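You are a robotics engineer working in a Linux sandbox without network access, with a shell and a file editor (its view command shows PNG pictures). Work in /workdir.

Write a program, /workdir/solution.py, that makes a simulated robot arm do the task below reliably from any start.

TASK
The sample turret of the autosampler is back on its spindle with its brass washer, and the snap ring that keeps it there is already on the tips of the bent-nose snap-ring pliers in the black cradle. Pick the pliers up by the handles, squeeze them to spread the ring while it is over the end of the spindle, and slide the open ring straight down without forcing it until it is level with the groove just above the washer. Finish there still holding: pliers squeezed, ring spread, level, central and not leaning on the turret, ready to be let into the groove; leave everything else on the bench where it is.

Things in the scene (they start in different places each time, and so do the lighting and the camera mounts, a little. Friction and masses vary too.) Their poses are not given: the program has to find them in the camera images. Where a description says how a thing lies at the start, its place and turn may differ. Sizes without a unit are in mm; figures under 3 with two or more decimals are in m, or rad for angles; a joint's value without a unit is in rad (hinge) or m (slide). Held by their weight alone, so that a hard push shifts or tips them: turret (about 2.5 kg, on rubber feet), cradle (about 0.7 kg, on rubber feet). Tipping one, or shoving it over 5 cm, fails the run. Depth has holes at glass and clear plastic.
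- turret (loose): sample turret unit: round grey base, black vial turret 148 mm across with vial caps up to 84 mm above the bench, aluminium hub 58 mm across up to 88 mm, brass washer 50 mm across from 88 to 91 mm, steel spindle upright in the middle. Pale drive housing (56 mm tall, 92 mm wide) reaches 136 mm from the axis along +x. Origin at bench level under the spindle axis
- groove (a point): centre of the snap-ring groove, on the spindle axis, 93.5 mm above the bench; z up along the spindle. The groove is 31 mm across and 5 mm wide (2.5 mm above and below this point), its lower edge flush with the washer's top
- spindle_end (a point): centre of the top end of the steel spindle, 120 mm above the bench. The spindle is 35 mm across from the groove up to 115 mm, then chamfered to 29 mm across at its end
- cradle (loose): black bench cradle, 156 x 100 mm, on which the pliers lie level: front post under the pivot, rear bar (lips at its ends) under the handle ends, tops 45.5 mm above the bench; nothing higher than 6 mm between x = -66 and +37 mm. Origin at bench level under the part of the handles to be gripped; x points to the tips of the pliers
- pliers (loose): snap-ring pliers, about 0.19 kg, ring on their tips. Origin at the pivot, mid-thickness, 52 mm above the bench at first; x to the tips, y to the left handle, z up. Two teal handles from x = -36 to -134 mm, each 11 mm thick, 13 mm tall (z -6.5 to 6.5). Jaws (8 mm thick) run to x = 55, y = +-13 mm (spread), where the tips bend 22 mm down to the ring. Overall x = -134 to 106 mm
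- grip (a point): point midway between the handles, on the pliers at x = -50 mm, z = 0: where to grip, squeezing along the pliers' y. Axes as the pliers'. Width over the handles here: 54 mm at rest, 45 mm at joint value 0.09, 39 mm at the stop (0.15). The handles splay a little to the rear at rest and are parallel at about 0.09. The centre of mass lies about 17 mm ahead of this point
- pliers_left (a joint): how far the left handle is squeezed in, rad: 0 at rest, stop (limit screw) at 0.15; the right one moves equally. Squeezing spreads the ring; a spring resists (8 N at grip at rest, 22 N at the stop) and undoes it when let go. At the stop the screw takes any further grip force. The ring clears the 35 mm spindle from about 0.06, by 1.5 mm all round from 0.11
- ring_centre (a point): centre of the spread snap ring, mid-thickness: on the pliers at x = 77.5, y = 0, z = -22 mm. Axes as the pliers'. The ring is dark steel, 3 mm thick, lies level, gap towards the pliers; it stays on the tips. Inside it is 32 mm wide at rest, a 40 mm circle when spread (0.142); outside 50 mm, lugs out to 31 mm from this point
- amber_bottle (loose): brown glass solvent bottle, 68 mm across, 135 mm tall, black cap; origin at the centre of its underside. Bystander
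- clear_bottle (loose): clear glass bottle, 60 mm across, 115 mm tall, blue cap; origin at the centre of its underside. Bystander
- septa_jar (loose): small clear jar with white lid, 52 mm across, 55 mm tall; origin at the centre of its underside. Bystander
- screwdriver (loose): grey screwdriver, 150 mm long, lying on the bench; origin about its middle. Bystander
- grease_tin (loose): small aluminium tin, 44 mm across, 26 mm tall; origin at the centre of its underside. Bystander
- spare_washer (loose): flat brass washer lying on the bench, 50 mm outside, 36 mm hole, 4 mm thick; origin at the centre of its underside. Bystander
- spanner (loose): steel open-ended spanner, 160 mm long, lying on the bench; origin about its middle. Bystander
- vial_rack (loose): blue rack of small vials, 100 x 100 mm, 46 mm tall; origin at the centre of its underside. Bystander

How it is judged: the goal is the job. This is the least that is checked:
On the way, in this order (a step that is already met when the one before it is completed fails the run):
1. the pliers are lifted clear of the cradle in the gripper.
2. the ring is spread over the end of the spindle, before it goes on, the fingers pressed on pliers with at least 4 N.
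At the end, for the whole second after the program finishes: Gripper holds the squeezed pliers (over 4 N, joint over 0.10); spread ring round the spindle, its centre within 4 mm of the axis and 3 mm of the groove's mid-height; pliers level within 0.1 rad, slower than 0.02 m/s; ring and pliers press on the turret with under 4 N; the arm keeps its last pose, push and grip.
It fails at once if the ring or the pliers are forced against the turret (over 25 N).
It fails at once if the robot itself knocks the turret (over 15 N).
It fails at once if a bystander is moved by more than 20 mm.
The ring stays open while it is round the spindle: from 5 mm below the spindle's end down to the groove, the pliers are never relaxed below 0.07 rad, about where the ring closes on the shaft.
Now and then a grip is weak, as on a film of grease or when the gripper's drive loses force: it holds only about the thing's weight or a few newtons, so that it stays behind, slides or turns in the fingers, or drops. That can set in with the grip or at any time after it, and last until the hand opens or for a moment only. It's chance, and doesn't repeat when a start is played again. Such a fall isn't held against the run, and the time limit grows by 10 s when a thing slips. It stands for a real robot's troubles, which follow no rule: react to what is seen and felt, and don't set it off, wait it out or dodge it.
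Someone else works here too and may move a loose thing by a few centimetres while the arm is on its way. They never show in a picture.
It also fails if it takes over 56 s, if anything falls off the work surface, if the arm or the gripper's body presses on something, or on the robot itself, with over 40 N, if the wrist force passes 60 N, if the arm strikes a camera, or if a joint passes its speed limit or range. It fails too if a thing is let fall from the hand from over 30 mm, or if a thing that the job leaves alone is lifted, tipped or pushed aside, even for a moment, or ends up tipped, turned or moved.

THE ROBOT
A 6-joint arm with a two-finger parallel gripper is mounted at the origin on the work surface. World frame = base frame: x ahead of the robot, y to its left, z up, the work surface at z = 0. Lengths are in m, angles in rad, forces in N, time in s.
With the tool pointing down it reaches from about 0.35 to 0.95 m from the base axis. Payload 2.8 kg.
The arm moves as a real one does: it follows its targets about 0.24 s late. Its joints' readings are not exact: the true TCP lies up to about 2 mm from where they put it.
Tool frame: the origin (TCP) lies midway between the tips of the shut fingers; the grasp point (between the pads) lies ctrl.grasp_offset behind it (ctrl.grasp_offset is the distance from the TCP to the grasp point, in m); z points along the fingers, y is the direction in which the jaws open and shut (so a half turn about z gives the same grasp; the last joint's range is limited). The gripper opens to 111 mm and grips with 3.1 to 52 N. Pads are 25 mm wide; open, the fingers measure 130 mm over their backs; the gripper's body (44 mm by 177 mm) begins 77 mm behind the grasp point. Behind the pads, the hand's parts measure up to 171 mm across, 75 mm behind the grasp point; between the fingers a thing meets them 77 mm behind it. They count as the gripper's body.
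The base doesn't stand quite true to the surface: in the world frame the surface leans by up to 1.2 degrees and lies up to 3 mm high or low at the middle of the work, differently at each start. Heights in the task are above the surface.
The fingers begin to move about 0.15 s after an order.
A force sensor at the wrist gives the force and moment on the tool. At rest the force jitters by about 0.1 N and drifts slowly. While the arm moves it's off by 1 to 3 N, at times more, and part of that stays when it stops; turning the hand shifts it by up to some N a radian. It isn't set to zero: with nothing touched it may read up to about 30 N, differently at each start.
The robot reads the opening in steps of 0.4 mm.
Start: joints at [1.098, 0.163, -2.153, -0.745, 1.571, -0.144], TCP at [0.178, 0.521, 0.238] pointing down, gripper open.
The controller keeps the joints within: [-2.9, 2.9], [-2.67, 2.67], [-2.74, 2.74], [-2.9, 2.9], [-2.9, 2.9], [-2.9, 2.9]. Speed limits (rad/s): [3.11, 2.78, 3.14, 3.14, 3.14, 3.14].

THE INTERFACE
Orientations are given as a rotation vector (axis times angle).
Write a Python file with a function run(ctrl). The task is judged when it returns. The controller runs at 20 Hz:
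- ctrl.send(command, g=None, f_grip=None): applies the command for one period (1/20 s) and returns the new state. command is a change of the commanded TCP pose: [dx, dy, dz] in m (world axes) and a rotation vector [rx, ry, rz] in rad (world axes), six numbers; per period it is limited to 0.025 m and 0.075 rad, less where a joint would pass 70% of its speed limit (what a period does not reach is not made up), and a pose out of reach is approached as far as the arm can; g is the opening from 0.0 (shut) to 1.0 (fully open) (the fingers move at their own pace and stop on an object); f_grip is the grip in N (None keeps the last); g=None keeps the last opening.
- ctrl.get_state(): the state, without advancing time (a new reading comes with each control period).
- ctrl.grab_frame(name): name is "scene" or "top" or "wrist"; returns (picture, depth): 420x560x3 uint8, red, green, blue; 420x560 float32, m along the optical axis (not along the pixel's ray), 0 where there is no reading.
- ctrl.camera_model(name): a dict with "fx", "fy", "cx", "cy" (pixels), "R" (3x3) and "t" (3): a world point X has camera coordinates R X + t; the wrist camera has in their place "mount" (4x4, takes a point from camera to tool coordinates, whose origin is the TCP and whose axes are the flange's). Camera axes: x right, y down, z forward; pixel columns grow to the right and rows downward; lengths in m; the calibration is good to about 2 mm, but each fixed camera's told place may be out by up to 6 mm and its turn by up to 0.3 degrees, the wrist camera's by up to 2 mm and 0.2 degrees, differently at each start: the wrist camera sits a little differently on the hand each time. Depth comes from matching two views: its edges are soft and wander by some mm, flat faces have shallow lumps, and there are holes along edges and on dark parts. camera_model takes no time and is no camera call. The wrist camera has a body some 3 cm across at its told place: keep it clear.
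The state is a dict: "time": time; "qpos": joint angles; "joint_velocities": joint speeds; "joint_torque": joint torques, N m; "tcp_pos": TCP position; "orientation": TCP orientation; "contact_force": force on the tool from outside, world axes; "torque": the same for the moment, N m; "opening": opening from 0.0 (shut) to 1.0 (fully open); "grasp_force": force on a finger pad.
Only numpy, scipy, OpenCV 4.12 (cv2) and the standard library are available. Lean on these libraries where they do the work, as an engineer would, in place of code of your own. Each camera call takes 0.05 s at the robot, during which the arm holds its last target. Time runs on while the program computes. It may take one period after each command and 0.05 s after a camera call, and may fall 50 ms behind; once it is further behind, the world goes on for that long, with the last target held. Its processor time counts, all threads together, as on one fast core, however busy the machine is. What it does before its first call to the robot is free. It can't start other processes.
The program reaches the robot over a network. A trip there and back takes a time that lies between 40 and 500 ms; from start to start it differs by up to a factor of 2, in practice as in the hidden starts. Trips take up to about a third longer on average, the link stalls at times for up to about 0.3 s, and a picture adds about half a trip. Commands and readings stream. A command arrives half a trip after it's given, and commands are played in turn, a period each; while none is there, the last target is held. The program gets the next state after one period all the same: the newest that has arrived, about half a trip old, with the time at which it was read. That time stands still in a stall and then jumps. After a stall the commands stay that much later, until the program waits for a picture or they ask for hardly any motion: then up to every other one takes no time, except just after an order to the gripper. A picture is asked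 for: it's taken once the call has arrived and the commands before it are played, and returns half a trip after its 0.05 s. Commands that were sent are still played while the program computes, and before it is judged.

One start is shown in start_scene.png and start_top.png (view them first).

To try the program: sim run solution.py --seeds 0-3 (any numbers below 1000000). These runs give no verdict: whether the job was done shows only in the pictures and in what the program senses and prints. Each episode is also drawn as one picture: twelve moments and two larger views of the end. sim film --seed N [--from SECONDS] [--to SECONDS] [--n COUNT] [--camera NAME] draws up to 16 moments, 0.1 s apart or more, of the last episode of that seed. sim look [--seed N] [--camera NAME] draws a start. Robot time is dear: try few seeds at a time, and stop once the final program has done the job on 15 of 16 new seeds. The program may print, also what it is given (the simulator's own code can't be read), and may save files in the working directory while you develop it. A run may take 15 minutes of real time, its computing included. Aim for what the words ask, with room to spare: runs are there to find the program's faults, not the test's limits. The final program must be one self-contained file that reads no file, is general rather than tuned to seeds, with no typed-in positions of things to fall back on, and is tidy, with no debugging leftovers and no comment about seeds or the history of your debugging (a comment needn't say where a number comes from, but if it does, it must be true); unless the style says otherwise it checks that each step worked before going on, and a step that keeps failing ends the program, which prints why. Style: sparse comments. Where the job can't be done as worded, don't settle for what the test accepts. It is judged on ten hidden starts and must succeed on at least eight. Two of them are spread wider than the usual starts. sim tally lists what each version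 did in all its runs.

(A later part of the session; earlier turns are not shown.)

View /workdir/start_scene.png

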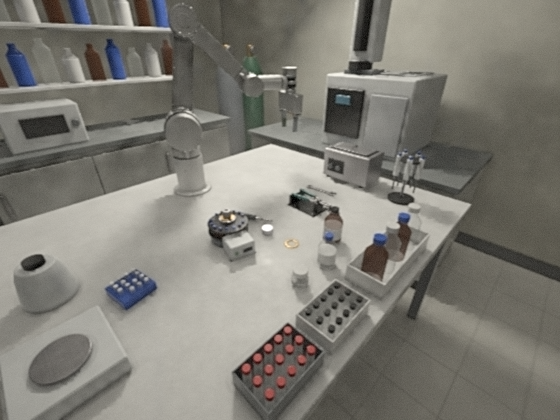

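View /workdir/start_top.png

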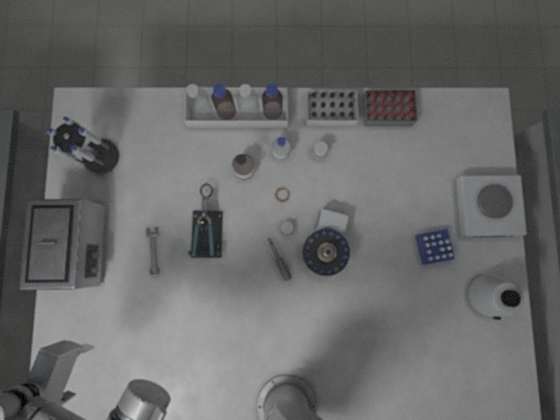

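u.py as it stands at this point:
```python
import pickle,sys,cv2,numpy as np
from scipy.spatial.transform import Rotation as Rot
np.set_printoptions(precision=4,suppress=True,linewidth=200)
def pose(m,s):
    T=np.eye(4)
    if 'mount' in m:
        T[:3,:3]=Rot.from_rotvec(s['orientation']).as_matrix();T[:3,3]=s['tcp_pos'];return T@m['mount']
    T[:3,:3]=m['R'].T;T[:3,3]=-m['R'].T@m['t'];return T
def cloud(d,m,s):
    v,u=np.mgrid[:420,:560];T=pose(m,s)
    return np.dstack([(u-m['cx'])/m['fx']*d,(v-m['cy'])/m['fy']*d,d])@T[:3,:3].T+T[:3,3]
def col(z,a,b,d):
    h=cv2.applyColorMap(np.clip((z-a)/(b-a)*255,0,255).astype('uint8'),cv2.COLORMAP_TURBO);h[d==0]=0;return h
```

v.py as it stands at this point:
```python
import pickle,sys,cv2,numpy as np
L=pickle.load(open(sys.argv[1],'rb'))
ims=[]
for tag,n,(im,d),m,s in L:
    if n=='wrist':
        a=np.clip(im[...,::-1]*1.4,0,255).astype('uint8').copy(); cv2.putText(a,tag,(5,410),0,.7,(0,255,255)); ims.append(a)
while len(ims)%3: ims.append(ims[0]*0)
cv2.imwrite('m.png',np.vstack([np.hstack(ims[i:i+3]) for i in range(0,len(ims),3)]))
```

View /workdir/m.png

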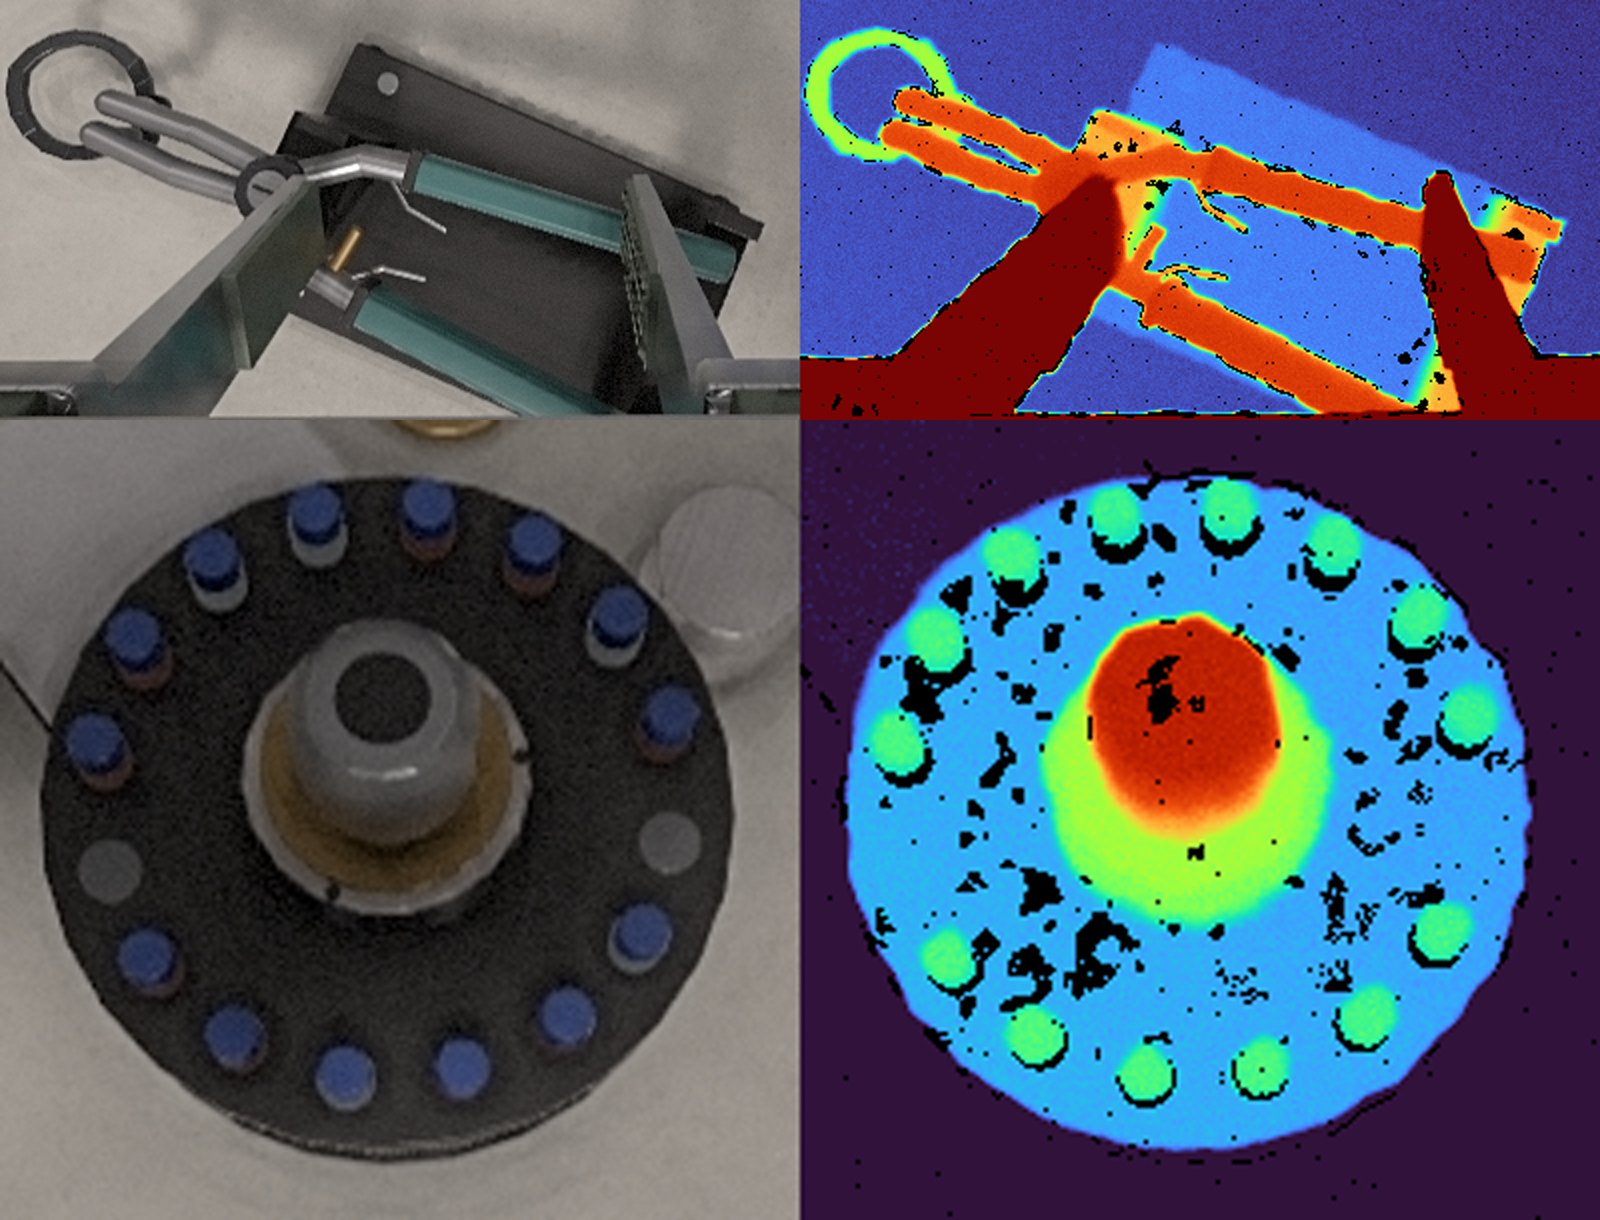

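```bash
cd /workdir; cat > o.py <<'E'
from u import *
L=pickle.load(open('d/e1.pkl','rb'))
def ortho(fr,O,R,z,xs,ys):
    _,_,(im,d),m,s=fr;T=np.linalg.inv(pose(m,s))
    X,Y=np.meshgrid(xs,ys);W=np.dstack([X,Y,X*0+z])@R.T+O;C=W@T[:3,:3].T+T[:3,3]
    u=(C[...,0]/C[...,2]*m['fx']+m['cx']).astype('f4');v=(C[...,1]/C[...,2]*m['fy']+m['cy']).astype('f4')
    P=(cloud(d,m,s)-O)@R
    return cv2.remap(im,u,v,cv2.INTER_CUBIC)[...,::-1],cv2.remap(P[...,2].astype('f4'),u,v,0),cv2.remap(d,u,v,0)
if __name__=='__main__':
    fr=L[1];_,_,(im,d),m,s=fr;P=cloud(d,m,s)
    piv=P[254,202]; print(piv)
    T=pose(m,s);r=T[:3,:3]@[(141-m['cx'])/m['fx'],(224-m['cy'])/m['fy'],1];rc=T[:3,3]+r*(piv[2]-.028-T[2,3])/r[2];print(rc,np.linalg.norm((rc-piv)[:2]))
    yaw=np.arctan2(*(rc-piv)[1::-1]);R=Rot.from_euler('z',yaw).as_matrix();O=piv-[0,0,.007];print(yaw)
    xs=np.arange(-.15,.115,.0002);ys=np.arange(.045,-.045,-.0002)
    out=[]
    for k,z in((2,.005),(2,-.0205),(2,None)):
        a,h,dd=ortho(L[k],O,R,z or .005,xs,ys)
        a=np.ascontiguousarray(np.clip(a*1.4,0,255).astype('uint8')) if z else col(h,-.03,.012,dd)
        for x in range(-150,115,10): cv2.line(a,((x+150)*5,0),((x+150)*5,450),(0,255,255) if x%50==0 else (90,90,0),1)
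        for y in range(-40,45,10): cv2.line(a,(0,(45-y)*5),(1400,(45-y)*5),(0,255,255) if y==0 else (90,90,0),1)
        out.append(a)
    cv2.imwrite('m.png',np.vstack(out))
E
python3 o.py
```

View /workdir/m.png

```text
[ 0.5463 -0.2352  0.0594]
[ 0.6281 -0.232   0.0314] 0.08184600776751688
0.03992127021376948
```

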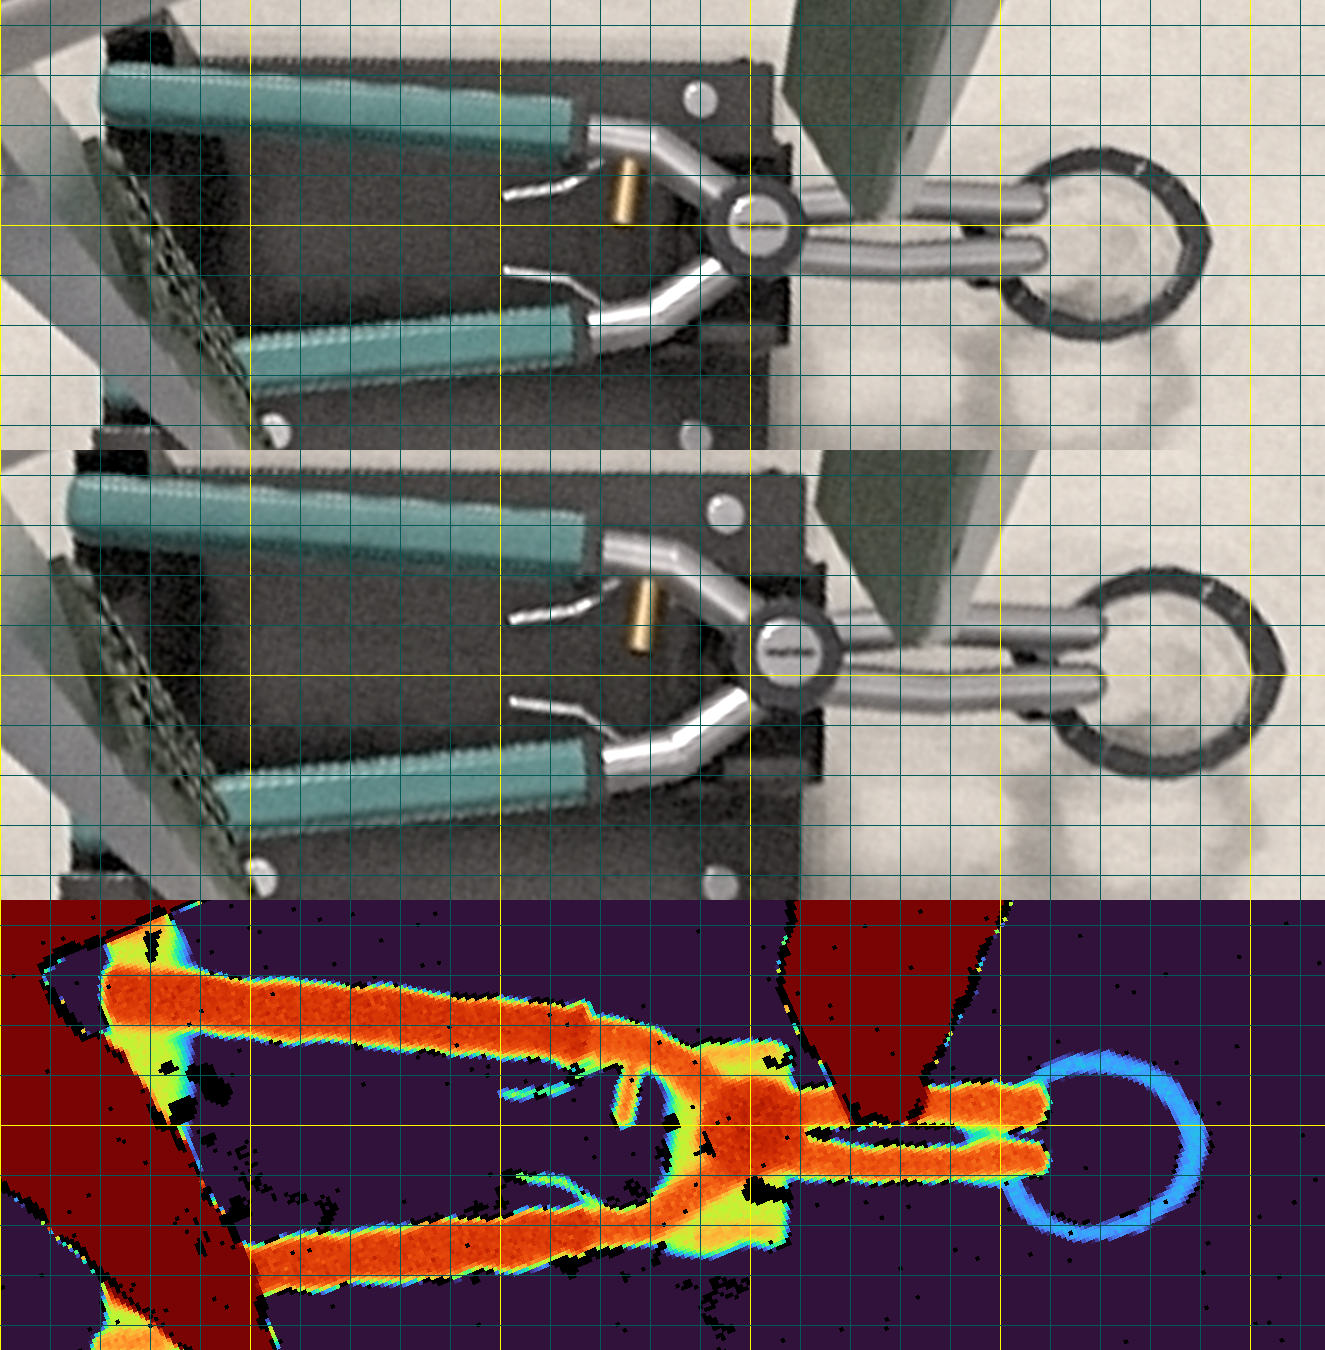

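```bash
cd /workdir; cat > k.py <<'E'
from u import *
from scipy.optimize import least_squares
L=pickle.load(open('d/e1.pkl','rb'))
S=[l[4] for l in L]
def fk(q,p,sg):
    d1,a2,a3,d4,d5,d6,o6=p
    Ry=lambda a:Rot.from_euler('y',a);Rz=lambda a:Rot.from_euler('z',a)
    R=Rz(q[0]);x=np.array([0,0,d1])+R.apply([0,d4,0])
    x=x+(R*Ry(q[1])).apply([0,0,a2])+(R*Ry(q[1]-q[2])).apply([0,0,a3])
    R=R*Ry(q[1]-q[2]+q[3]);x=x+R.apply([0,0,d5])
    R=R*Rz(sg[0]*(q[4]-np.pi/2))*Ry(np.pi/2)*Rz(sg[1]*q[5]+o6)
    return x+R.apply([0,0,d6]),R
for sg in[(1,1),(1,-1),(-1,1),(-1,-1)]:
  for o in (0,3):
    def f(p):
        r=[]
        for s in S:
            x,R=fk(s['qpos'],p,sg);r+=[*(x-s['tcp_pos']),*(R.inv()*Rot.from_rotvec(s['orientation'])).as_rotvec()]
        return r
    r=least_squares(f,[.2,.4,.4,.08,.1,.3,o]);print(sg,r.cost,r.x)
E
python3 k.py; python3 -c "
from u import *
L=pickle.load(open('d/e1.pkl','rb'))
fr=[l for l in L if l[0] in('t16','t22','t30','t45')]
o=[col(cloud(l[2][1],l[3],l[4])[...,2],.06,.13,l[2][1])[50:170,210:330] for l in fr]
cv2.imwrite('m.png',cv2.resize(np.hstack(o),None,fx=3,fy=3,interpolation=0))"
```

View /workdir/m.png

```text
(1, 1) 1.7290340770179165e-18 [0.2974 0.4162 0.3506 0.0791 0.2192 0.2319 3.1416]
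(1, 1) 2.9335623395747507e-19 [0.2974 0.4162 0.3506 0.0791 0.2192 0.2319 3.1416]
(1, -1) 9.51641478580127 [ 0.2974  0.4162  0.3506  0.0791  0.2192  0.2319 -1.1407]
(1, -1) 36.2928031054943 [0.2974 0.4162 0.3506 0.0791 0.2192 0.2319 2.0008]
(-1, 1) 2.9750530051118376 [-0.1017  0.4804  0.2649  0.0289  0.2554 -0.0525  3.1416]
(-1, 1) 2.9750530051314117 [-0.1017  0.4804  0.2649  0.0289  0.2554 -0.0525  3.1416]
(-1, -1) 12.234211818424006 [-0.1017  0.4804  0.2649  0.0289  0.2554 -0.0525 -1.1613]
(-1, -1) 38.0111543870132 [-0.1017  0.4804  0.2649  0.0289  0.2554 -0.0525  2.0431]
```

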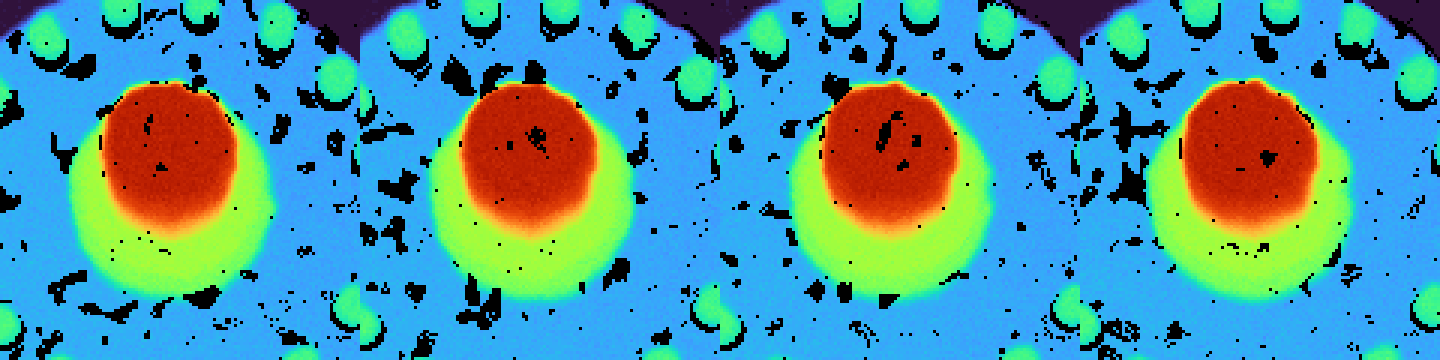

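```bash
cd /workdir; cat > p1.py <<'E'
"""Pick up the snap-ring pliers, spread the ring over the spindle and lower it to the groove."""
import cv2
import numpy as np
from scipy.optimize import least_squares
from scipy.spatial import cKDTree
from scipy.spatial.transform import Rotation as Rot

MM = 1e-3
DT = 0.05
UP = np.array([0.0, 0.0, 1.0])

# Pliers, in their own frame
GRIP = np.array([-50, 0, 0]) * MM
RING = np.array([77.5, 0, -22]) * MM
Q_PARALLEL, Q_ROUND, Q_STOP = 0.09, 0.142, 0.15

# Turret, heights above the bench
SPINDLE_END = 120 * MM
GROOVE = 93.5 * MM


class Failure(Exception):
    """A step did not work; the text says why."""


# ---------------------------------------------------------------- geometry

def pose(rot, pos):
    T = np.eye(4)
    T[:3, :3], T[:3, 3] = rot.as_matrix(), pos
    return T


def rotation(T):
    return Rot.from_matrix(T[:3, :3])


def apply(T, points):
    return points @ T[:3, :3].T + T[:3, 3]


def shifted(T, offset):
    return pose(rotation(T), T[:3, 3] + offset)


def turned(T, rot, about):
    return pose(rot, about - rot.apply(about)) @ T


def heading(T):
    return np.arctan2(T[1, 0], T[0, 0])


def wrap(angle):
    return (angle + np.pi) % (2 * np.pi) - np.pi


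def angle_between(a, b):
    return np.arctan2(np.linalg.norm(np.cross(a, b)), a @ b)


def tcp_pose(state):
    return pose(Rot.from_rotvec(state["orientation"]), state["tcp_pos"])


# ---------------------------------------------------------------- vision

class View:
    """One picture with its world point cloud."""

    def __init__(self, image, depth, model, state):
        self.image, self.depth, self.state = image, depth, state
        self.tcp = tcp_pose(state)
        self.focal = np.array([model["fx"], model["fy"]])
        self.centre = np.array([model["cx"], model["cy"]])
        if "mount" in model:
            self.camera = self.tcp @ model["mount"]
        else:
            self.camera = np.linalg.inv(pose(Rot.from_matrix(model["R"]), model["t"]))
        pixels = np.dstack(np.meshgrid(np.arange(depth.shape[1]), np.arange(depth.shape[0])))
        local = np.dstack([(pixels - self.centre) / self.focal * depth[..., None], depth])
        self.points = apply(self.camera, local)
        self.valid = depth > 0

    def project(self, points):
        local = apply(np.linalg.inv(self.camera), points)
        return local[..., :2] / local[..., 2:] * self.focal + self.centre

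    def sample(self, layer, points, how=cv2.INTER_LINEAR):
        """Values of an image-sized layer where a 2-D array of world points is seen."""
        return cv2.remap(layer, self.project(points).astype(np.float32), None, how)

    def teal(self):
        """How much each pixel looks like a handle, 0 to 1."""
        image = cv2.GaussianBlur(self.image.astype(np.float32), (3, 3), 0)
        white = np.median(image[::6, ::6].reshape(-1, 3), axis=0)
        r, g, b = cv2.split(image * (white.mean() / white).astype(np.float32))
        return np.clip((np.minimum(g, b) - r - 0.7 * np.abs(g - b)) / (g + 25) * 5, 0, 1)


def grid(frame, xs, ys):
    x, y = np.meshgrid(xs, ys)
    return apply(frame, np.dstack([x, y, np.zeros_like(x)]))


def fit_plane(points, tolerances):
    """Frame on the dominant near-level plane; its origin is over the world's."""
    design = np.c_[points[:, :2], np.ones(len(points))]
    coef = np.array([0, 0, np.median(points[:, 2])])
    for tolerance in tolerances:
        near = np.abs(design @ coef - points[:, 2]) < tolerance
        coef = np.linalg.lstsq(design[near], points[near, 2], rcond=None)[0]
    return pose(Rot.align_vectors([[-coef[0], -coef[1], 1]], [UP])[0], coef[2] * UP)


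class Survey:
    """The bench as the top camera sees it: its plane and a height map."""

    CELL = 3 * MM
    XS = np.arange(0.15, 0.95, CELL)
    YS = np.arange(-0.65, 0.65, CELL)

    def __init__(self, view):
        self.view = view
        p = view.points[view.valid]
        p = p[(p[:, 0] > self.XS[0]) & (p[:, 0] < self.XS[-1]) & (np.abs(p[:, 1]) < self.YS[-1])
              & (p[:, 2] > -0.03) & (p[:, 2] < 0.3)]
        self.bench = fit_plane(p[::7], (0.02, 0.01, 0.005, 0.005))
        self.points = apply(np.linalg.inv(self.bench), p)

    def turret(self):
        """World position of the spindle's end."""
        p = self.points
        deck = p[(p[:, 2] > 0.062) & (p[:, 2] < 0.13)]
        peaks = deck[deck[:, 2] > 0.103]
        tree = cKDTree(deck[:, :2])
        best, best_score = None, 0
        for peak in peaks[::2]:
            near = deck[tree.query_ball_point(peak[:2], 0.095)]
            radius = np.linalg.norm(near[:, :2] - peak[:2], axis=1)
            low = near[:, 2] < 0.092
            score = (np.sum(low & (radius > 0.03) & (radius < 0.072)) - np.sum(radius > 0.08)
                     - 2 * np.sum(~low & (radius > 0.03)))
            if score > best_score:
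                best, best_score = peak, score
        footprint = np.pi * (0.072 ** 2 - 0.03 ** 2) * (self.view.focal[0] / self.view.camera[2, 3]) ** 2
        if best_score < 0.4 * footprint:
            raise Failure("the turret is not seen from above")
        end = peaks[np.linalg.norm(peaks[:, :2] - best[:2], axis=1) < 0.03, :2].mean(axis=0)
        return apply(self.bench, np.r_[end, SPINDLE_END])

    def pliers(self):
        """Rough world pose of the pliers."""
        plane = shifted(self.bench, 0.05 * UP)
        found = match_handles(self.view, plane, self.XS, self.YS)
        if found is None:
            raise Failure("the pliers are not seen from above")
        return found


def pliers_outline(q):
    """Centre lines of the pliers' upper faces at joint value q: points, tangents, half widths, parts."""
    arc = np.linspace(0.05, 2.2, 12)
    ring = np.c_[77.5 + 22.5 * np.cos(arc), 22.5 * np.sin(arc)]
    strips = [  # part, joint value at which it is drawn, height, half width, corners
        (HANDLE, Q_PARALLEL, 6.5, 5.5, [(-128, 17), (-37, 17)]),
        (SHANK, 0.0, 4.0, 4.0, [(-31, 19), (-21, 17), (-11, 10)]),
        (JAW, 0.0, 4.0, 4.0, [(13, 5), (28, 6.2), (54, 5.2)]),
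        (HOOP, Q_ROUND, -20.5, 2.5, ring)]
    rows = []
    for part, drawn_at, z, half_width, corners in strips:
        corners = Rot.from_euler("z", q - drawn_at).apply(np.c_[corners, np.full(len(corners), z)])
        for a, b in zip(corners[:-1], corners[1:]):
            length = np.linalg.norm(b - a)
            n = int(length) + 1
            rows.append(np.c_[np.linspace(a, b, n, endpoint=False) * MM,
                              np.tile(np.r_[(b - a) / length, half_width * MM, part], (n, 1))])
    left = np.vstack(rows)
    both = np.vstack([left, left * [1, -1, 1, 1, -1, 1, 1, 1]])
    return both[:, :3], both[:, 3:6], both[:, 6], both[:, 7].astype(int)


HANDLE, SHANK, JAW, HOOP = range(4)


def match_handles(view, plane, xs, ys):
    """Pose of the relaxed pliers whose handles best match the teal seen on a plane, or None."""
    cell = xs[1] - xs[0]
    where = grid(plane, xs, ys)
    teal = view.sample(view.teal(), where)
    height = apply(np.linalg.inv(plane), view.points)[..., 2]
    raised = view.sample(((height > -0.038) & view.valid).astype(np.float32), where)
    points, _, _, parts = pliers_outline(0.0)
    middle = np.array([-0.085, 0, 0])
    half = int(0.06 / cell)
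    best = (0.2, None)
    for yaw in np.arange(0, 2 * np.pi, np.pi / 36):
        rot = Rot.from_euler("z", yaw)
        kernel = np.zeros((2 * half + 1,) * 2, np.float32)
        cols, rows = (np.round(rot.apply(points[parts == HANDLE] - middle)[:, :2] / cell).astype(int) + half).T
        kernel[rows, cols] = 1
        kernel /= kernel.sum()
        kernel = cv2.GaussianBlur(kernel, (0, 0), 2 * MM / cell)
        _, score, _, (col, row) = cv2.minMaxLoc(cv2.filter2D(teal, -1, kernel))
        origin = np.array([xs[col], ys[row], 0]) - rot.apply(middle)
        jaws = (origin + rot.apply(points[parts == JAW]))[None, :, :2]
        jaws = ((jaws - [xs[0], ys[0]]) / cell).astype(np.float32)
        score *= 1 + 0.3 * cv2.remap(raised, jaws, None, cv2.INTER_LINEAR).mean()
        if score > best[0]:
            best = (score, plane @ pose(rot, origin - 6.5 * MM * UP))
    return best[1]


def fit_pliers(view, guess, q, gates=(8, 6, 4, 3, 2.5, 2.5, 2.5)):
    """Fit the outline to the wrist depth. Returns the pose and, per part, the share of it that is borne out."""
    points, tangents, half_widths, parts = pliers_outline(q)
    sideways = np.cross(UP, tangents)
    tree = cKDTree(points)
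    cloud = view.points[view.valid]
    local = apply(np.linalg.inv(guess), cloud)
    cloud = cloud[np.all((local > [-0.15, -0.05, -0.04]) & (local < [0.12, 0.05, 0.025]), axis=1)]
    T = guess
    for gate in np.array(gates) * MM:
        local = apply(np.linalg.inv(T), cloud)
        distance, index = tree.query(local, distance_upper_bound=gate + 8 * MM)
        local, index = local[np.isfinite(distance)], index[np.isfinite(distance)]
        offset = local - points[index]
        across = np.sum(offset * sideways[index], axis=1)
        keep = ((np.abs(offset[:, 2]) < gate) & (np.abs(across) < half_widths[index] + gate)
                & (np.abs(np.sum(offset * tangents[index], axis=1)) < 1.5 * MM))
        if keep.sum() < 100:
            return guess, np.zeros(4)
        crest = keep & (np.abs(across) < 0.5 * half_widths[index] + gate - 2.5 * MM)
        normals = np.vstack([sideways[index[keep]], np.tile(UP, (crest.sum(), 1))])
        at = np.vstack([points[index[keep]], local[crest]])
        step = np.linalg.lstsq(np.c_[normals, np.cross(at, normals) * 20],
                               np.r_[across[keep], offset[crest, 2]], rcond=1e-2)[0]
        T = T @ pose(Rot.from_rotvec(step[3:] * 20), step[:3])
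    seen = cKDTree(apply(np.linalg.inv(T), cloud)).query(points, distance_upper_bound=2 * MM)[0] < 1
    return T, np.array([seen[parts == part].mean() for part in range(4)])


def fit_spindle(view, guess, up):
    """Centre of the spindle's end from a wrist view, or None."""
    frame = pose(Rot.align_vectors([up], [UP])[0], guess)
    local = apply(np.linalg.inv(frame), view.points[view.valid])
    top = local[(np.abs(local[:, 2]) < 8 * MM) & (np.linalg.norm(local[:, :2], axis=1) < 0.08)]
    if len(top) < 150:
        return None
    top = top[np.abs(top[:, 2] - np.median(top[:, 2])) < 2.5 * MM]
    tree = cKDTree(top[:, :2])
    seeds = top[::5, :2]
    centre = seeds[np.argmax(tree.query_ball_point(seeds, 15 * MM, return_length=True))]
    for _ in range(3):
        centre = top[tree.query_ball_point(centre, 19 * MM), :2].mean(axis=0)
    face = top[tree.query_ball_point(centre, 11 * MM), 2]
    if len(face) < 60:
        return None
    end = apply(frame, np.r_[centre, np.median(face)])

    # The rim of the dark disc in the end face is sharper than any edge in the depth.
    grey = cv2.cvtColor(view.image, cv2.COLOR_RGB2GRAY).astype(np.float32)
    angles = np.linspace(0, 2 * np.pi, 48, endpoint=False)
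    spokes = np.c_[np.cos(angles), np.sin(angles), np.zeros(48)] @ frame[:3, :3].T
    radii = np.arange(3, 13, 0.1) * MM
    for _ in range(2):
        profile = view.sample(grey, end + spokes[:, None] * radii[:, None])
        rise = cv2.Sobel(cv2.GaussianBlur(profile, (15, 1), 0), -1, 1, 0, ksize=1)
        rim = radii[rise.argmax(axis=1)]
        design = np.c_[np.cos(angles), np.sin(angles), np.ones(48)]
        fit = least_squares(lambda c: design @ c - rim / MM, [0, 0, np.median(rim) / MM],
                            loss="cauchy", f_scale=0.3)
        end = end + frame[:3, :2] @ fit.x[:2] * MM
    print('disc',fit.x,np.mean(np.abs(fit.fun) < 0.5),(end-apply(frame, np.r_[centre, np.median(face)]))*1000)
    return end if np.mean(np.abs(fit.fun) < 0.5) > 0.55 else None
E
cat > t.py <<'E'
from u import *
import time
import p1 as S
def V(l): return S.View(*l[2],l[3],l[4])
def draw(v,T,q,z=3,end=None):
    a=cv2.resize(np.clip(v.image[...,::-1]*1.4,0,255).astype('uint8'),None,fx=z,fy=z,interpolation=cv2.INTER_CUBIC)
    if T is not None:
        p,t,h,_=S.pliers_outline(q);n=np.cross(S.UP,t)*h[:,None];dz=np.where(p[:,2:]>0,h[:,None]*.7,0)*S.UP
        for pts,c in((p[::2],(0,0,255)),((p+n-dz)[::2],(0,255,255)),((p-n-dz)[::2],(0,255,255))):
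            for u in v.project(S.apply(T,pts)): cv2.circle(a,tuple(np.round((u+.5)*z-.5).astype(int).tolist()),1,c,-1)
    if end is not None:
        an=np.linspace(0,6.28,30)
        for r,dz in((.008,0),(.0145,0),(.025,-.029)):
            for u in v.project(end+np.c_[r*np.cos(an),r*np.sin(an),0*an+dz]): cv2.circle(a,tuple(np.round((u+.5)*z-.5).astype(int).tolist()),1,(0,255,0),-1)
    return a
if __name__=='__main__':
    L=pickle.load(open('d/e1.pkl','rb'))
    t=time.process_time();sv=S.Survey(V(L[0]));e=sv.turret();print(e,time.process_time()-t);G=sv.pliers();print(G,sv.bench,time.process_time()-t)
    o=[]
    for k in(1,2):
        v=V(L[k]);t=time.process_time();G2=S.match_handles(v,S.shifted(sv.bench,.0585*S.UP),G[0,3]+np.arange(-.2,.2,.002),G[1,3]+np.arange(-.2,.2,.002))
        T,sc=S.fit_pliers(v,G2,0);print(G2[:3,3],T[:3,3],S.rotation(T).as_euler('xyz'),sc,time.process_time()-t);o.append(draw(v,T,0,4)[700:1500,300:1500])
    for l in L[-5:]: print(S.fit_spindle(V(l),e,sv.bench[:3,2]))
    cv2.imwrite('m.png',np.vstack(o))
E
python3 t.py
```

View /workdir/m.png

```text
[0.6207 0.1171 0.1284] 0.16156161600000019
[[ 0.9962 -0.0872  0.0003  0.5467]
 [ 0.0872  0.9961 -0.0126 -0.2315]
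 [ 0.0008  0.0126  0.9999  0.0475]
 [ 0.      0.      0.      1.    ]] [[ 1.      0.      0.0003  0.    ]
 [ 0.      0.9999 -0.0126  0.    ]
 [-0.0003  0.0126  0.9999  0.0071]
 [ 0.      0.      0.      1.    ]] 0.6900528290000001
[ 0.5473 -0.234   0.056 ] [ 0.5495 -0.2365  0.0516] [ 0.0147 -0.0025  0.0488] [0.9185 1.     1.     0.1636] 0.27720990700000003
[ 0.5473 -0.234   0.056 ] [ 0.5485 -0.2367  0.0522] [ 0.0085 -0.0025  0.0471] [0.8696 1.     0.814  0.2182] 0.4680757830000002
disc [0.0129 0.0002 8.3441] 1.0 [ 0.6844 -1.1616 -0.0149]
[0.6133 0.1162 0.1241]
disc [0.0082 0.0115 8.3638] 1.0 [ 0.382  -1.3153 -0.0167]
[0.6132 0.1162 0.1241]
disc [-0.0044  0.0357  8.3679] 1.0 [ 0.5838 -1.6175 -0.0206]
[0.6132 0.1162 0.1241]
disc [-0.0037 -0.0066  8.3523] 1.0 [ 0.5493 -1.3925 -0.0178]
[0.6132 0.1162 0.1241]
disc [-0.0002 -0.0342  8.3712] 1.0 [ 0.9009 -1.2648 -0.0163]
[0.6131 0.1161 0.1241]
```

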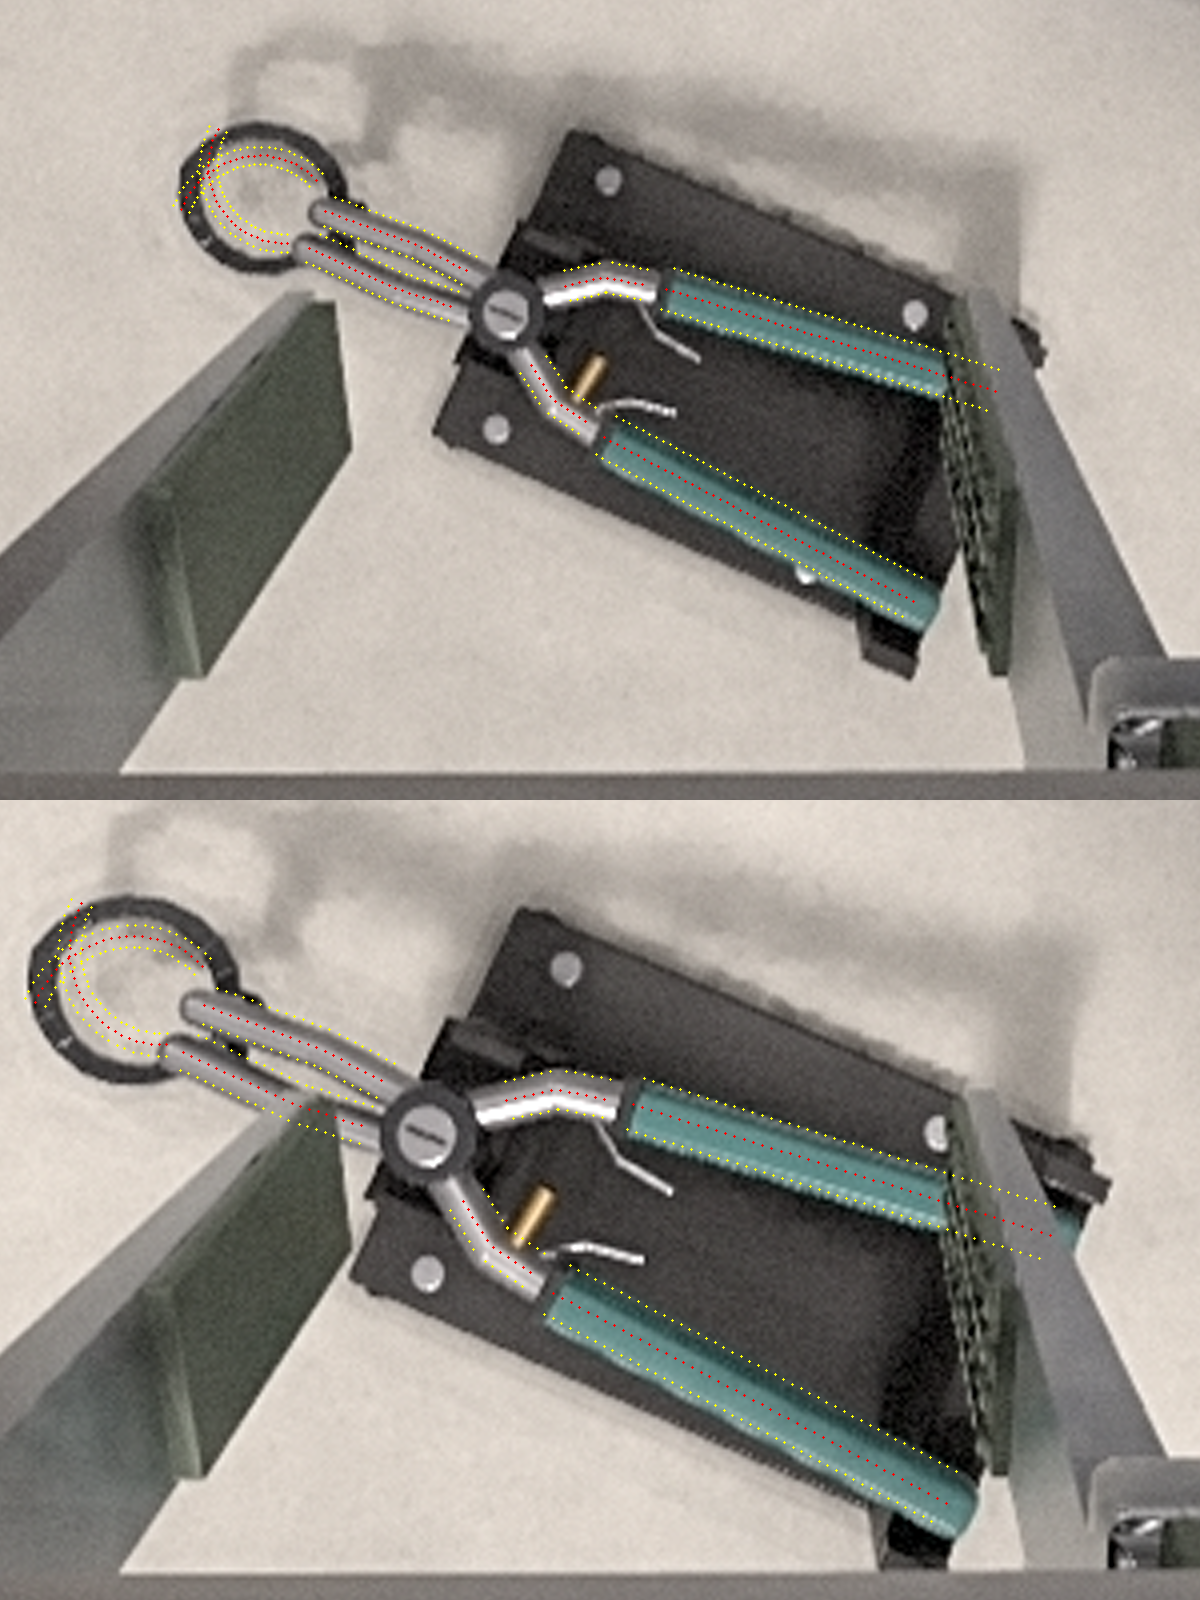

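```bash
cd /workdir; python3 - <<'E'
s=open('p1.py').read()
s=s.replace("ring = np.c_[77.5 + 22.5 * np.cos(arc), 22.5 * np.sin(arc)]","ring = np.c_[77.5 + 22.5 * np.cos(arc), (18.5 + 4 * q / Q_ROUND) * np.sin(arc)]").replace("(HOOP, Q_ROUND,","(HOOP, q,")
open('p1.py','w').write(s)
E
cat > arm.py <<'E'


# ---------------------------------------------------------------- the arm

def joint_angles(T):
    """Elbow-up inverse kinematics, or None out of reach. Used only to choose among poses."""
    shoulder, upper, fore, side, wrist, tool = 0.2974, 0.4162, 0.3506, 0.0791, 0.2192, 0.2319
    w = T[:3, 3] - tool * T[:3, 2]
    if np.hypot(w[0], w[1]) < 2 * side:
        return None
    q1 = np.arctan2(w[1], w[0]) - np.arcsin(side / np.hypot(w[0], w[1]))
    base = Rot.from_euler("z", q1)
    w, z = base.inv().apply([w, T[:3, 2]])
    pitch, swing = np.arctan2(-z[2], z[0]), np.arcsin(z[1])
    r, h = w[0] - wrist * np.sin(pitch), w[2] - wrist * np.cos(pitch) - shoulder
    cos_elbow = (r * r + h * h - upper ** 2 - fore ** 2) / (2 * upper * fore)
    if abs(cos_elbow) > 1 or r < 0:
        return None
    elbow = np.arccos(cos_elbow)
    q2 = np.arctan2(r, h) - np.arctan2(fore * np.sin(elbow), upper + fore * cos_elbow)
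    flange = base * Rot.from_euler("YZY", [pitch, swing, np.pi / 2]) * Rot.from_euler("z", np.pi)
    q6 = (flange.inv() * rotation(T)).as_rotvec()[2]
    return np.array([q1, q2, -elbow, pitch - q2 - elbow, np.pi / 2 + swing, q6])


def joint_margin(T):
    """Least distance of a joint from its limit at a tool pose, rad."""
    q = joint_angles(T)
    if q is None:
        return -1.0
    return min(np.min([2.9, 2.67, 2.74, 2.9, 2.9, 2.9] - np.abs(q)), -q[2] - 0.4)


def arc(a, b, s):
    """Poses from a to b at fractions s, swinging round the base instead of cutting past it."""
    ends = np.array([[np.hypot(*T[:2, 3]), np.arctan2(T[1, 3], T[0, 3]), T[2, 3]] for T in (a, b)])
    radius, azimuth, z = (ends[0] + np.outer(s, ends[1] - ends[0])).T
    first, last = (Rot.from_euler("z", -az) * rotation(T) for T, az in zip((a, b), ends[:, 1]))
    rots = Rot.from_euler("z", azimuth) * Rot.from_rotvec(np.outer(s, (last * first.inv()).as_rotvec())) * first
    return [pose(rot, p) for rot, p in zip(rots, np.c_[radius * np.cos(azimuth), radius * np.sin(azimuth), z])]
E
cat p1.py arm.py > ex2.py; cat >> ex2.py <<'E'
import pickle
np.set_printoptions(precision=4,suppress=True,linewidth=200)
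def run(ctrl):
    log=[]
    C=[tcp_pose(ctrl.get_state())]
    def grab(n,tag):
        f=ctrl.grab_frame(n); s=ctrl.get_state(); log.append((tag,n,f,ctrl.camera_model(n),s))
        print(tag,n,round(s['time'],2),s['tcp_pos']-C[0][:3,3],'F',s['contact_force'],s['torque'],round(s['opening']*111,1),round(s['grasp_force'],1),s['qpos']); return View(*f,ctrl.camera_model(n),s)
    def wait(n,pr=False,**k):
        for i in range(n):
            s=ctrl.send(np.zeros(6),**k)
            if pr: print('  ',round(s['time'],2),round(s['opening']*111,1),round(s['grasp_force'],1),s['contact_force'])
    def move(T,dur,w=12,**k):
        u=np.linspace(0,1,int(dur*20)+1)[1:]; u=u**3*(10-15*u+6*u*u)
        for P in arc(C[0],T,u):
            ctrl.send(np.r_[P[:3,3]-C[0][:3,3],(rotation(P)*rotation(C[0]).inv()).as_rotvec()],**k);C[0]=P
        wait(w)
    sv=Survey(grab('top','start'));e=sv.turret();G=sv.pliers()
    R=Rot.from_euler('y',-.35)*Rot.from_euler('x',np.pi)
    H=pose(R,GRIP+R.apply([0,0,.0115+.002]))
    move(shifted(G@H,.1*UP),3.5,g=.8); v=grab('wrist','hover');print(joint_angles(C[0]))
    G=match_handles(v,shifted(sv.bench,.055*UP),G[0,3]+np.arange(-.2,.2,.002),G[1,3]+np.arange(-.2,.2,.002))
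    G,sc=fit_pliers(v,G,0);print(G[:3,3],sc)
    move(G@H,1.3);v=grab('wrist','at');G,sc=fit_pliers(v,G,0);print(G[:3,3],sc)
    def inhand(tag):
        v=grab('wrist',tag);q=np.clip((54-v.state['opening']*111)/100,0,.15);T,sc=fit_pliers(v,v.tcp@np.linalg.inv(H),q)
        D=H@np.linalg.inv(v.tcp)@T;print('    grip',(apply(D,GRIP)-GRIP)*1e3,'ring',(apply(D,RING)-RING)*1e3,rotation(D).as_rotvec(),sc,q);return v,T
    wait(25,True,g=0,f_grip=12);inhand('g12')
    move(shifted(G@H,.03*UP),.8);inhand('l12');grab('scene','l12')
    move(shifted(G@H,.13*UP),1);inhand('l12b')
    P=pose(Rot.from_euler('z',-.6),[0,0,0]);P[:3,3]=e+.04*UP-apply(P,RING)
    move(P@H,2.5);v,T=inhand('t12');e=fit_spindle(v,e,UP);print(e)
    move(shifted(C[0],e+.015*UP-apply(T,RING)),1);v,T=inhand('t12b');print(fit_spindle(v,e,UP))
    for F in (16,20,24,30,45):
        wait(12,F==45,g=0,f_grip=F); v,T=inhand('t%d'%F);print(fit_spindle(v,e,UP))
    pickle.dump(log,open('d/e2.pkl','wb'))
E
sim run ex2.py --seeds 0; python3 v.py d/e2.pkl
```

View /workdir/m.png

```text
seed 0: stopped at 16.28 s: the program stopped with an error, or used up its computing time (16.28 s, 1.08 s of it while the program computed)
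  peaks (forces smoothed over 0.04 s; joint_speed as a share of its limit): {'wrist_N': 2.5, 'joint_speed': 0.37}
  printed:
    Traceback (most recent call last):
      File "/workdir/ex2.py", line 348, in run
        move(shifted(C[0],e+.015*UP-apply(T,RING)),1);v,T=inhand('t12b');print(fit_spindle(v,e,UP))
                          ~^~~~~~~~
    TypeError: unsupported operand type(s) for +: 'NoneType' and 'float'
    start top 0.16 [-0. -0. -0.] F [ 2.7499  5.5987 -9.367 ] [ 0.1229 -0.1758 -0.0676] 110.8 0.0 [ 1.0976  0.1631 -2.1538 -0.7445  1.5708 -0.1444]
    hover wrist 5.07 [0.0002 0.0004 0.0006] F [ 4.4781  3.7675 -8.5693] [-0.0047  0.1966  0.0172] 88.7 0.0 [-0.6878  0.5734 -2.4445 -1.6958  1.8232 -0.7412]
    [-0.6884  0.5743 -2.4439 -1.6947  1.8225 -0.7419]
    [ 0.5494 -0.237   0.0518] [1. 1. 1. 1.]
    at wrist 7.41 [-0.0003 -0.0006  0.0008] F [ 4.3303  3.7512 -8.3138] [0.002  0.2171 0.0116] 88.7 0.0 [-0.688   0.9231 -2.3882 -1.9943  1.813  -0.7011]
    [ 0.5492 -0.2374  0.0526] [0.6304 1.     1.     1.    ]
       7.54 88.7 0.0 [ 4.7336  4.2727 -8.3375]
       7.59 88.7 0.0 [ 4.6341  3.8032 -8.474 ]
       7.63 88.7 0.0 [ 4.654   3.7145 -8.3189]
       7.67 88.7 0.0 [ 4.5836  3.8207 -8.3961]
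       7.74 88.7 0.0 [ 4.452   3.6847 -8.3846]
       7.79 86.7 0.0 [ 4.7766  4.1115 -8.5235]
       7.84 82.2 0.0 [ 4.8479  3.8379 -8.2819]
       7.88 77.6 0.0 [ 4.6826  3.6267 -8.1121]
       7.94 70.3 0.0 [ 4.669   3.9976 -8.2673]
       7.99 64.2 0.0 [ 4.5726  3.5574 -8.4832]
       8.04 58.1 0.0 [ 4.5091  3.8966 -8.4371]
       8.09 52.4 9.9 [ 3.5484  4.2264 -7.7795]
       8.13 48.1 12.2 [ 3.9066  4.0267 -8.0029]
       8.19 48.1 12.0 [ 4.1152  3.8632 -7.5935]
       8.24 47.8 12.0 [ 3.9487  3.8291 -7.6381]
       8.28 47.8 12.0 [ 4.1918  3.8959 -7.9661]
       8.33 47.8 12.0 [ 4.133   3.5112 -7.9605]
       8.39 47.8 12.0 [ 3.9117  3.6181 -7.8007]
       8.43 47.8 12.0 [ 3.9385  3.6466 -7.778 ]
       8.48 47.8 12.0 [ 4.0657  3.8011 -7.7863]
       8.53 47.8 12.0 [ 3.9673  3.9138 -7.7282]
       8.59 47.8 12.0 [ 4.0218  3.826  -7.8045]
       8.63 47.8 12.0 [ 4.0731  3.7689 -8.046 ]
       8.68 47.8 12.0 [ 3.9179  3.7304 -7.947 ]
       8.74 47.8 12.0 [ 3.8776  3.6237 -7.73  ]
    g12 wrist 8.98 [0.0002 0.0004 0.0006] F [ 3.8686  3.6901 -7.6656] [ 0.0298  0.2838 -0.0235] 47.8 12.0 [-0.6859  0.9235 -2.3881 -1.9943  1.8128 -0.7011]
        grip [ 1.2036 -1.0638  0.2965] ring [ 1.1827 -1.1233  0.1755] [ 0.0002  0.0009 -0.0005] [0.625  1.     1.     0.9907] 0.06232786589762078
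    l12 wrist 10.69 [0.0003 0.0009 0.0003] F [  4.7704   3.7275 -10.0957] [-0.0096  0.3585  0.0112] 47.4 12.0 [-0.6859  0.8155 -2.4126 -1.9103  1.8128 -0.7028]
        grip [ 1.2017 -1.0773  0.1383] ring [ 0.8439 -1.0323 -1.8432] [0.0003 0.0156 0.0003] [0.625  1.     1.     0.9907] 0.06614924297043984
    l12 scene 10.99 [0.0005 0.001  0.0005] F [  4.4377   3.9364 -10.4644] [-0.0059  0.3664 -0.0005] 47.4 12.0 [-0.6859  0.8152 -2.4126 -1.9103  1.8137 -0.7034]
    l12b wrist 12.84 [-0.0002  0.0006  0.0001] F [  4.591    3.8605 -10.2373] [-0.0072  0.3654  0.0094] 47.4 12.0 [-0.6876  0.4513 -2.4278 -1.5605  1.8144 -0.7034]
        grip [ 1.0851 -1.0878  0.126 ] ring [ 0.7421 -1.0266 -1.7768] [0.0002 0.0149 0.0004] [0.625  1.     1.     0.9907] 0.06614924297043984
    t12 wrist 16.23 [0.0002 0.0003 0.0006] F [  4.5055   2.5099 -10.5012] [0.3133 0.3425 0.0464] 47.4 12.0 [ 0.3166  0.4185 -2.3732 -1.4402  1.294   0.8861]
        grip [ 1.1037 -1.0893  0.139 ] ring [ 0.7578 -1.0147 -1.7793] [-0.0006  0.0151  0.0007] [0.6196 1.     1.     0.9907] 0.06614924297043984
    disc [0.655  0.2572 8.48  ] 0.4375 [ 2.3083 -3.6086  0.    ]
    None
seed 0 drawn, picture: /workdir/pics/film_3_0.png
1 run
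Traceback (most recent call last):
  File "/workdir/v.py", line 2, in <module>
    L=pickle.load(open(sys.argv[1],'rb'))
                  ~~~~^^^^^^^^^^^^^^^^^^
FileNotFoundError: [Errno 2] No such file or directory: 'd/e2.pkl'
```

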